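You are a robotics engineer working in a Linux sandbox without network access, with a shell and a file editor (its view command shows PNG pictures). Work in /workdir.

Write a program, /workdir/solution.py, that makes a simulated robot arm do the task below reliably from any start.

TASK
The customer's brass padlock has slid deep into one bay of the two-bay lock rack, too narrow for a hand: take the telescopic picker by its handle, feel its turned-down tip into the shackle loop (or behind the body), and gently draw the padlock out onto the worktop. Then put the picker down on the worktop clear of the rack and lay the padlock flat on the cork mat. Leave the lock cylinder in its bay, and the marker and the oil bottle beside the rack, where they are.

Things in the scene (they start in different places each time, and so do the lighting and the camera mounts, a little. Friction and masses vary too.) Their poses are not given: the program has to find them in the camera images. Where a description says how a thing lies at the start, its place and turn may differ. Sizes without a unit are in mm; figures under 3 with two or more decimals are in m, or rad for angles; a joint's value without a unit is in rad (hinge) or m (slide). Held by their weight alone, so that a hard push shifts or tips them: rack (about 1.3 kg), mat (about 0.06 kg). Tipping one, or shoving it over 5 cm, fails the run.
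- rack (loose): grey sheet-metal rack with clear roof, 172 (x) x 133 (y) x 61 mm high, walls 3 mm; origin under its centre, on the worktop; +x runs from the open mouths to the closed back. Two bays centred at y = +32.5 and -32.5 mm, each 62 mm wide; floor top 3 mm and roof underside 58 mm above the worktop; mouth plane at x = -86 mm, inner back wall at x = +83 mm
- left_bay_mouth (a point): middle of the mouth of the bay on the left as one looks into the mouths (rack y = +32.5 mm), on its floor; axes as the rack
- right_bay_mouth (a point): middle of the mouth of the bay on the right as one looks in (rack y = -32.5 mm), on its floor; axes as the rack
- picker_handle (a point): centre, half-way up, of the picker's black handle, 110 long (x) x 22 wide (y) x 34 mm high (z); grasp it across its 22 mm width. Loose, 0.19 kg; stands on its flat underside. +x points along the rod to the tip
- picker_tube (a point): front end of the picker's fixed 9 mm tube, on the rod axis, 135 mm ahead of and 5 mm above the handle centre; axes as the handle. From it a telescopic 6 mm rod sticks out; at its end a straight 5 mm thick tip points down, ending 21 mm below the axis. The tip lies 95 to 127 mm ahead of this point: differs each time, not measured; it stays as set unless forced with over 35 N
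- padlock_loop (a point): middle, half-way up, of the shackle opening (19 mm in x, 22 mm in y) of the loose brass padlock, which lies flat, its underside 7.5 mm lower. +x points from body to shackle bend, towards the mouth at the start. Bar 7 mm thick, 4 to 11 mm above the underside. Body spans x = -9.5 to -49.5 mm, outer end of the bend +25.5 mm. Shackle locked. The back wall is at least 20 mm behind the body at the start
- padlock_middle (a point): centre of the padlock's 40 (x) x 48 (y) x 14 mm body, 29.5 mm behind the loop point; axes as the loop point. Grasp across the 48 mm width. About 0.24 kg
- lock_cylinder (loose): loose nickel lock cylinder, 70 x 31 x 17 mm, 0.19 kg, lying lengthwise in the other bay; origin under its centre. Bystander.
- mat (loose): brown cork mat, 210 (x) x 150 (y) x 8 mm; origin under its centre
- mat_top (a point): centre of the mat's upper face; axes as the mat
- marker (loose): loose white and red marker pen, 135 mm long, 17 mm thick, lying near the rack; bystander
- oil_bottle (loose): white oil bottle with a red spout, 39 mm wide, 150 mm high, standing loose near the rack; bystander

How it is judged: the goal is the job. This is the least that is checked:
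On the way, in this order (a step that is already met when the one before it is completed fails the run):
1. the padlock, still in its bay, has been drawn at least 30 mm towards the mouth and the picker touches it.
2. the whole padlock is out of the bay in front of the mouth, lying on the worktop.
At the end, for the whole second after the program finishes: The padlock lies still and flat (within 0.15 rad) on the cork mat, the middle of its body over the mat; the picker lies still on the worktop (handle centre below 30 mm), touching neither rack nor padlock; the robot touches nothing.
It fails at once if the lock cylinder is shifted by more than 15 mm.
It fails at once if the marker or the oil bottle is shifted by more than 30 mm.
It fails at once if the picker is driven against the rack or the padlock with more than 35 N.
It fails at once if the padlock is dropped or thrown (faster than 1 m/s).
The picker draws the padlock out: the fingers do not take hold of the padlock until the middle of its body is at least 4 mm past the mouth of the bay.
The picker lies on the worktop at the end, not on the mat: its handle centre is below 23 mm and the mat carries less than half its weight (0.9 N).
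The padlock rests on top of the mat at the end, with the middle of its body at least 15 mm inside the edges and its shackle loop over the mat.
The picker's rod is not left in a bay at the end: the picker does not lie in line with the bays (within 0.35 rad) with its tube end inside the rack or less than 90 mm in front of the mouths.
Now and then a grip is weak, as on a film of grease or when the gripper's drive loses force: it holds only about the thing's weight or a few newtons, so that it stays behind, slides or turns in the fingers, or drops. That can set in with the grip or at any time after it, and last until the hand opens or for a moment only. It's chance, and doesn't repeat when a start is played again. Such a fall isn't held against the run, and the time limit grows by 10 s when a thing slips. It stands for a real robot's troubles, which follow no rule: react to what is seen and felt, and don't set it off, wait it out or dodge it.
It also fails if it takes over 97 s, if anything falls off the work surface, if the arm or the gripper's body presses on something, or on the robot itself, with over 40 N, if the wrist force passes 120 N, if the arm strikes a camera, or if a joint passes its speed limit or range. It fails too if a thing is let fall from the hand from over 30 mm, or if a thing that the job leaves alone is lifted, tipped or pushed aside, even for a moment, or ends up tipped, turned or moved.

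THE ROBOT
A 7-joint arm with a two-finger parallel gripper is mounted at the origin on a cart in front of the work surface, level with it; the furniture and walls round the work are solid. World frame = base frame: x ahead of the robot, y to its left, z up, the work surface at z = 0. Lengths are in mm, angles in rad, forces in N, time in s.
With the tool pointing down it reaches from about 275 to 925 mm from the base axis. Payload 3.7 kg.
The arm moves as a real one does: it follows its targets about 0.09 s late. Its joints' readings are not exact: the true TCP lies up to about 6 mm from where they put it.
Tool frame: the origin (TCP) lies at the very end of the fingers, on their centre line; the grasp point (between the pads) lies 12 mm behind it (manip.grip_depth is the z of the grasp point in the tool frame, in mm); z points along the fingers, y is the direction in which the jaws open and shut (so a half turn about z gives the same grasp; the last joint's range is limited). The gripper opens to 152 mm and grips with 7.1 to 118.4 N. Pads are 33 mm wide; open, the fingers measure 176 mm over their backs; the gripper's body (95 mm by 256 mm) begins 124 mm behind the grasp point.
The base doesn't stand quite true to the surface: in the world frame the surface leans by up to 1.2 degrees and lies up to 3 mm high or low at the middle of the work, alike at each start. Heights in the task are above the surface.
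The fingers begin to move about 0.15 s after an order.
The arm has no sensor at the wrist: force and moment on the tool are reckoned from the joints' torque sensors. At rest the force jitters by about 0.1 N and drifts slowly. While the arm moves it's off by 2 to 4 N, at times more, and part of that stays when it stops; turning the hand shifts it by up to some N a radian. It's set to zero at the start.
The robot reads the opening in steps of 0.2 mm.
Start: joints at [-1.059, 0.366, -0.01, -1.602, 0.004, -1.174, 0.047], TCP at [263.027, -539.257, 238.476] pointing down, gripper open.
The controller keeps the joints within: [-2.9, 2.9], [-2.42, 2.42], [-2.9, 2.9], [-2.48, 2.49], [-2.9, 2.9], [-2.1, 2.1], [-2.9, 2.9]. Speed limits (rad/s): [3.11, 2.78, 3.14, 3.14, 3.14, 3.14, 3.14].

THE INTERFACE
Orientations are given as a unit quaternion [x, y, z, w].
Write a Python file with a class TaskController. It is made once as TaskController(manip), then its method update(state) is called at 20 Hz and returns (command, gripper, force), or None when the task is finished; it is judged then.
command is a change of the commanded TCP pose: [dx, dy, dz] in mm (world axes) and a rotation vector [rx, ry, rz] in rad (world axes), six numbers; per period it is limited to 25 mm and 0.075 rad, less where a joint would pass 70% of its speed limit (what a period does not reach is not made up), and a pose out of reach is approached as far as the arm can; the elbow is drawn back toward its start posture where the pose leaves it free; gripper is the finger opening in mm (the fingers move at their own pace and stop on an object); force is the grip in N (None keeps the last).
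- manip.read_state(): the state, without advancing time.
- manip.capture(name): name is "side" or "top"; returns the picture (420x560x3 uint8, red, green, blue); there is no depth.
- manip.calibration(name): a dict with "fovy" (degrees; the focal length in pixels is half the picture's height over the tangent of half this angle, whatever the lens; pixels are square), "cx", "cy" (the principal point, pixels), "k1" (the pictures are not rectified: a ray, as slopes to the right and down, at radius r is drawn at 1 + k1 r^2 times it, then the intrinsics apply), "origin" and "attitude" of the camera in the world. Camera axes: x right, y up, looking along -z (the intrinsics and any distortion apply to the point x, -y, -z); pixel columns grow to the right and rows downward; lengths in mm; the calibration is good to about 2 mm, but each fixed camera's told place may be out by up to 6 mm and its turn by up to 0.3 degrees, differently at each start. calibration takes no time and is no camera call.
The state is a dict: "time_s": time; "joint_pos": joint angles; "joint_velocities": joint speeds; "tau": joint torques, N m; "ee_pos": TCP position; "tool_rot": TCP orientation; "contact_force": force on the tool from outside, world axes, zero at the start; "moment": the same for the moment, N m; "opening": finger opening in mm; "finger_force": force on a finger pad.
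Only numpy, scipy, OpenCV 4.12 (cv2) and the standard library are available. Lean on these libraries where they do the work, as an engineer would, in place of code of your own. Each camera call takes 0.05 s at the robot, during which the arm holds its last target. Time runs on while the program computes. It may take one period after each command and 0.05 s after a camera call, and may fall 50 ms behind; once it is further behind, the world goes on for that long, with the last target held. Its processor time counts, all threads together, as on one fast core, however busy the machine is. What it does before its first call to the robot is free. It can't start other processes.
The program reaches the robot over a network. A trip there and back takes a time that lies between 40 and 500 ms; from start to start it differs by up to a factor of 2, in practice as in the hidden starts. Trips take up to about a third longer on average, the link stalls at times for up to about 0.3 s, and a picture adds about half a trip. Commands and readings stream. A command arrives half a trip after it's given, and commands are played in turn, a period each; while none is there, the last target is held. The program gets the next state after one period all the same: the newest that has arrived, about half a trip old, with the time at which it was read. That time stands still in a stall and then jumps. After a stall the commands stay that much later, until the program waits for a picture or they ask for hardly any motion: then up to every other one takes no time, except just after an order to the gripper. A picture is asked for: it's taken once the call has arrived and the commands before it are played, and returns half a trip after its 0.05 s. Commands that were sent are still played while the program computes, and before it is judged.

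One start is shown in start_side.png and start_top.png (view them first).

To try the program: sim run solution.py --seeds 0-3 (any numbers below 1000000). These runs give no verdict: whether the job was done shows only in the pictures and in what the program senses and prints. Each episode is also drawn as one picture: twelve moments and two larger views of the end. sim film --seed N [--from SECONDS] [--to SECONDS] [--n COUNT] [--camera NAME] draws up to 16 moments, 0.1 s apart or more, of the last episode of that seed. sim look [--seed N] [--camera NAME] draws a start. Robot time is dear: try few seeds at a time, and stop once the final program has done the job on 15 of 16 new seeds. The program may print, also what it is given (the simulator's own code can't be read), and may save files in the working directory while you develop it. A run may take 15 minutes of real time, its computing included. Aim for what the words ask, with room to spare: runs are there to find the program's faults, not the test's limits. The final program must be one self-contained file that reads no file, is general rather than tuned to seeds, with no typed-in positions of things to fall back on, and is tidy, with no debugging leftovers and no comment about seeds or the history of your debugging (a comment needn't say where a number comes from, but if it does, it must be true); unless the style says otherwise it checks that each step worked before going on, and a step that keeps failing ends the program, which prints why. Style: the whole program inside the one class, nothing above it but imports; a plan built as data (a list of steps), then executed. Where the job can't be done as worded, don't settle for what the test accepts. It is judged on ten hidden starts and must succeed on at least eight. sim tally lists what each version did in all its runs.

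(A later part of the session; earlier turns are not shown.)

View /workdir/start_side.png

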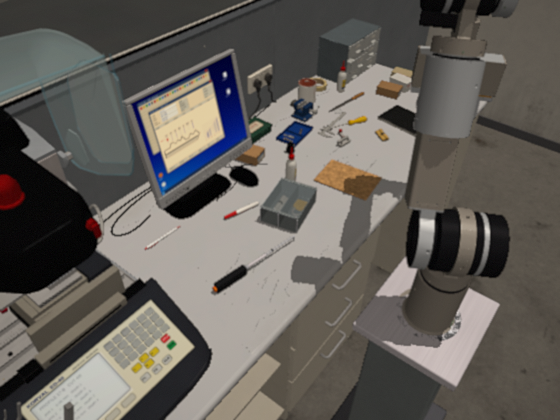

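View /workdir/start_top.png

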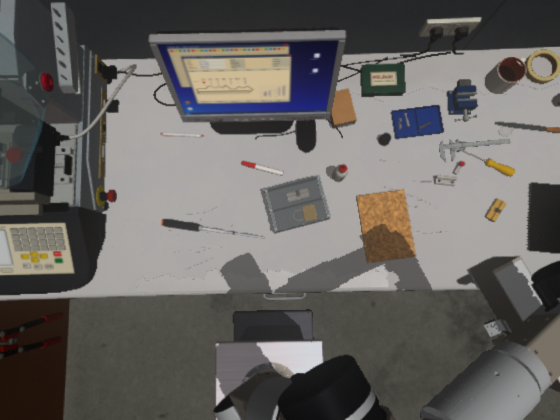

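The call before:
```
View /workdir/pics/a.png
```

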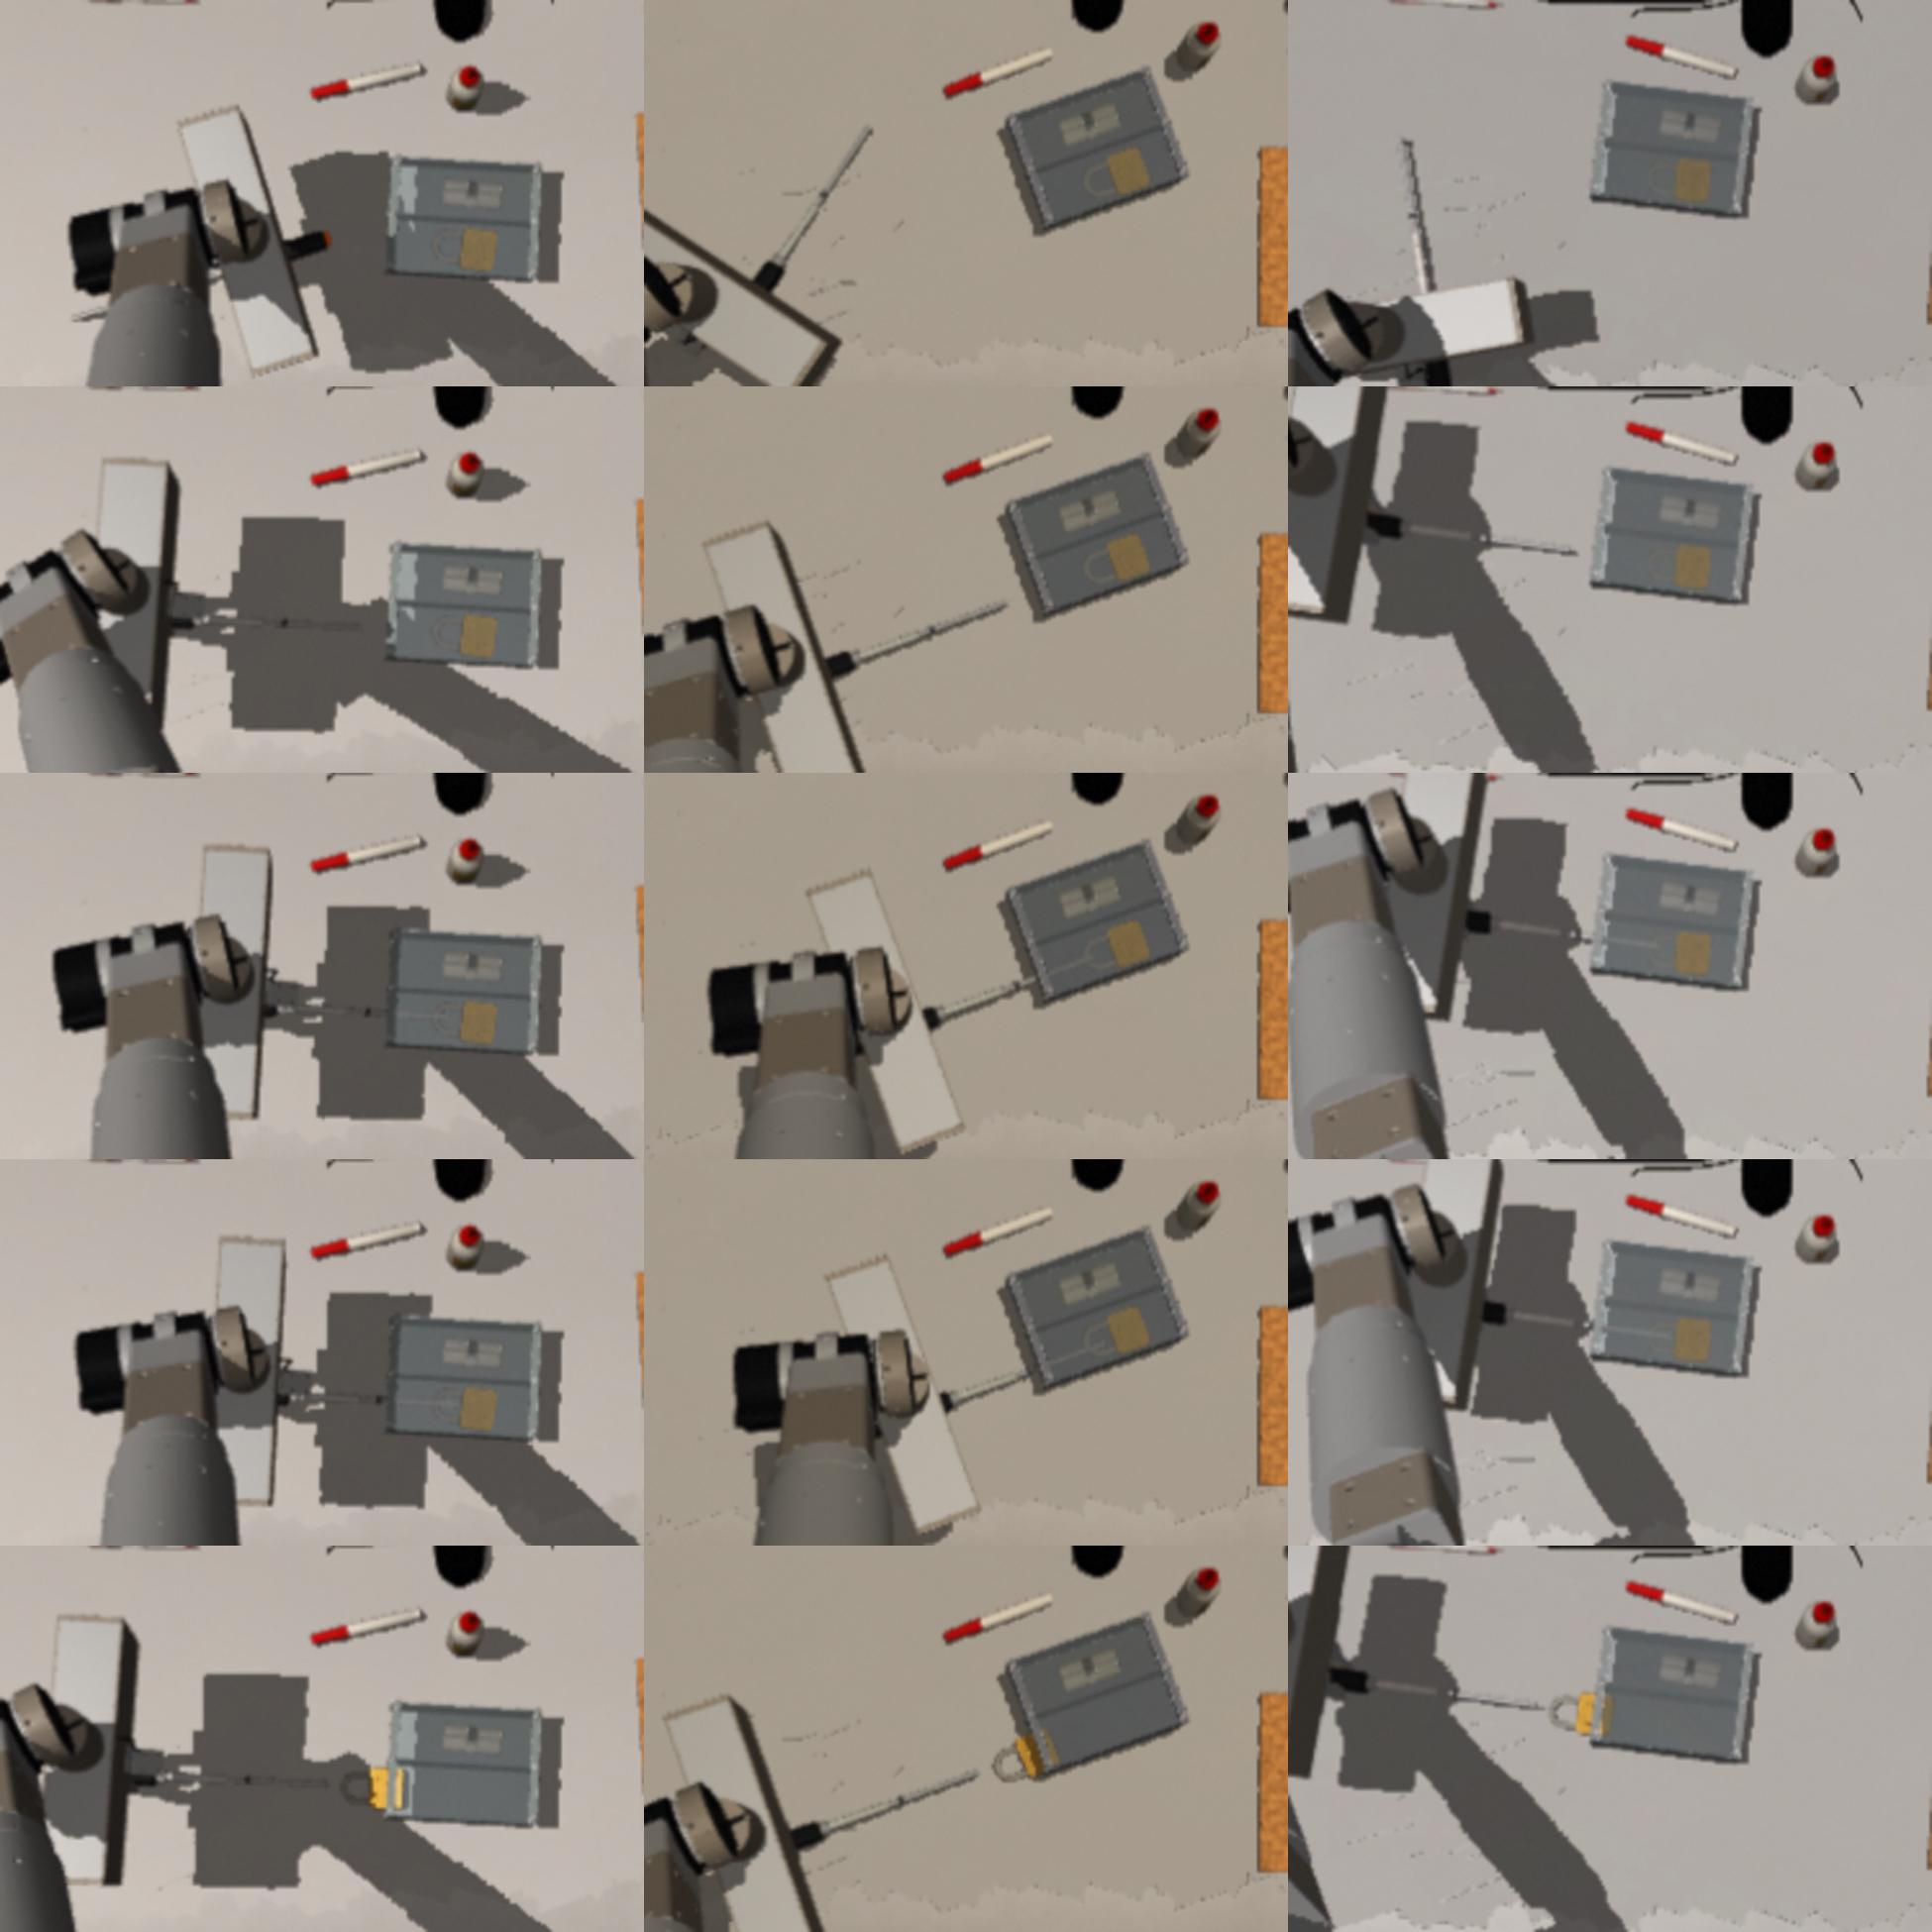

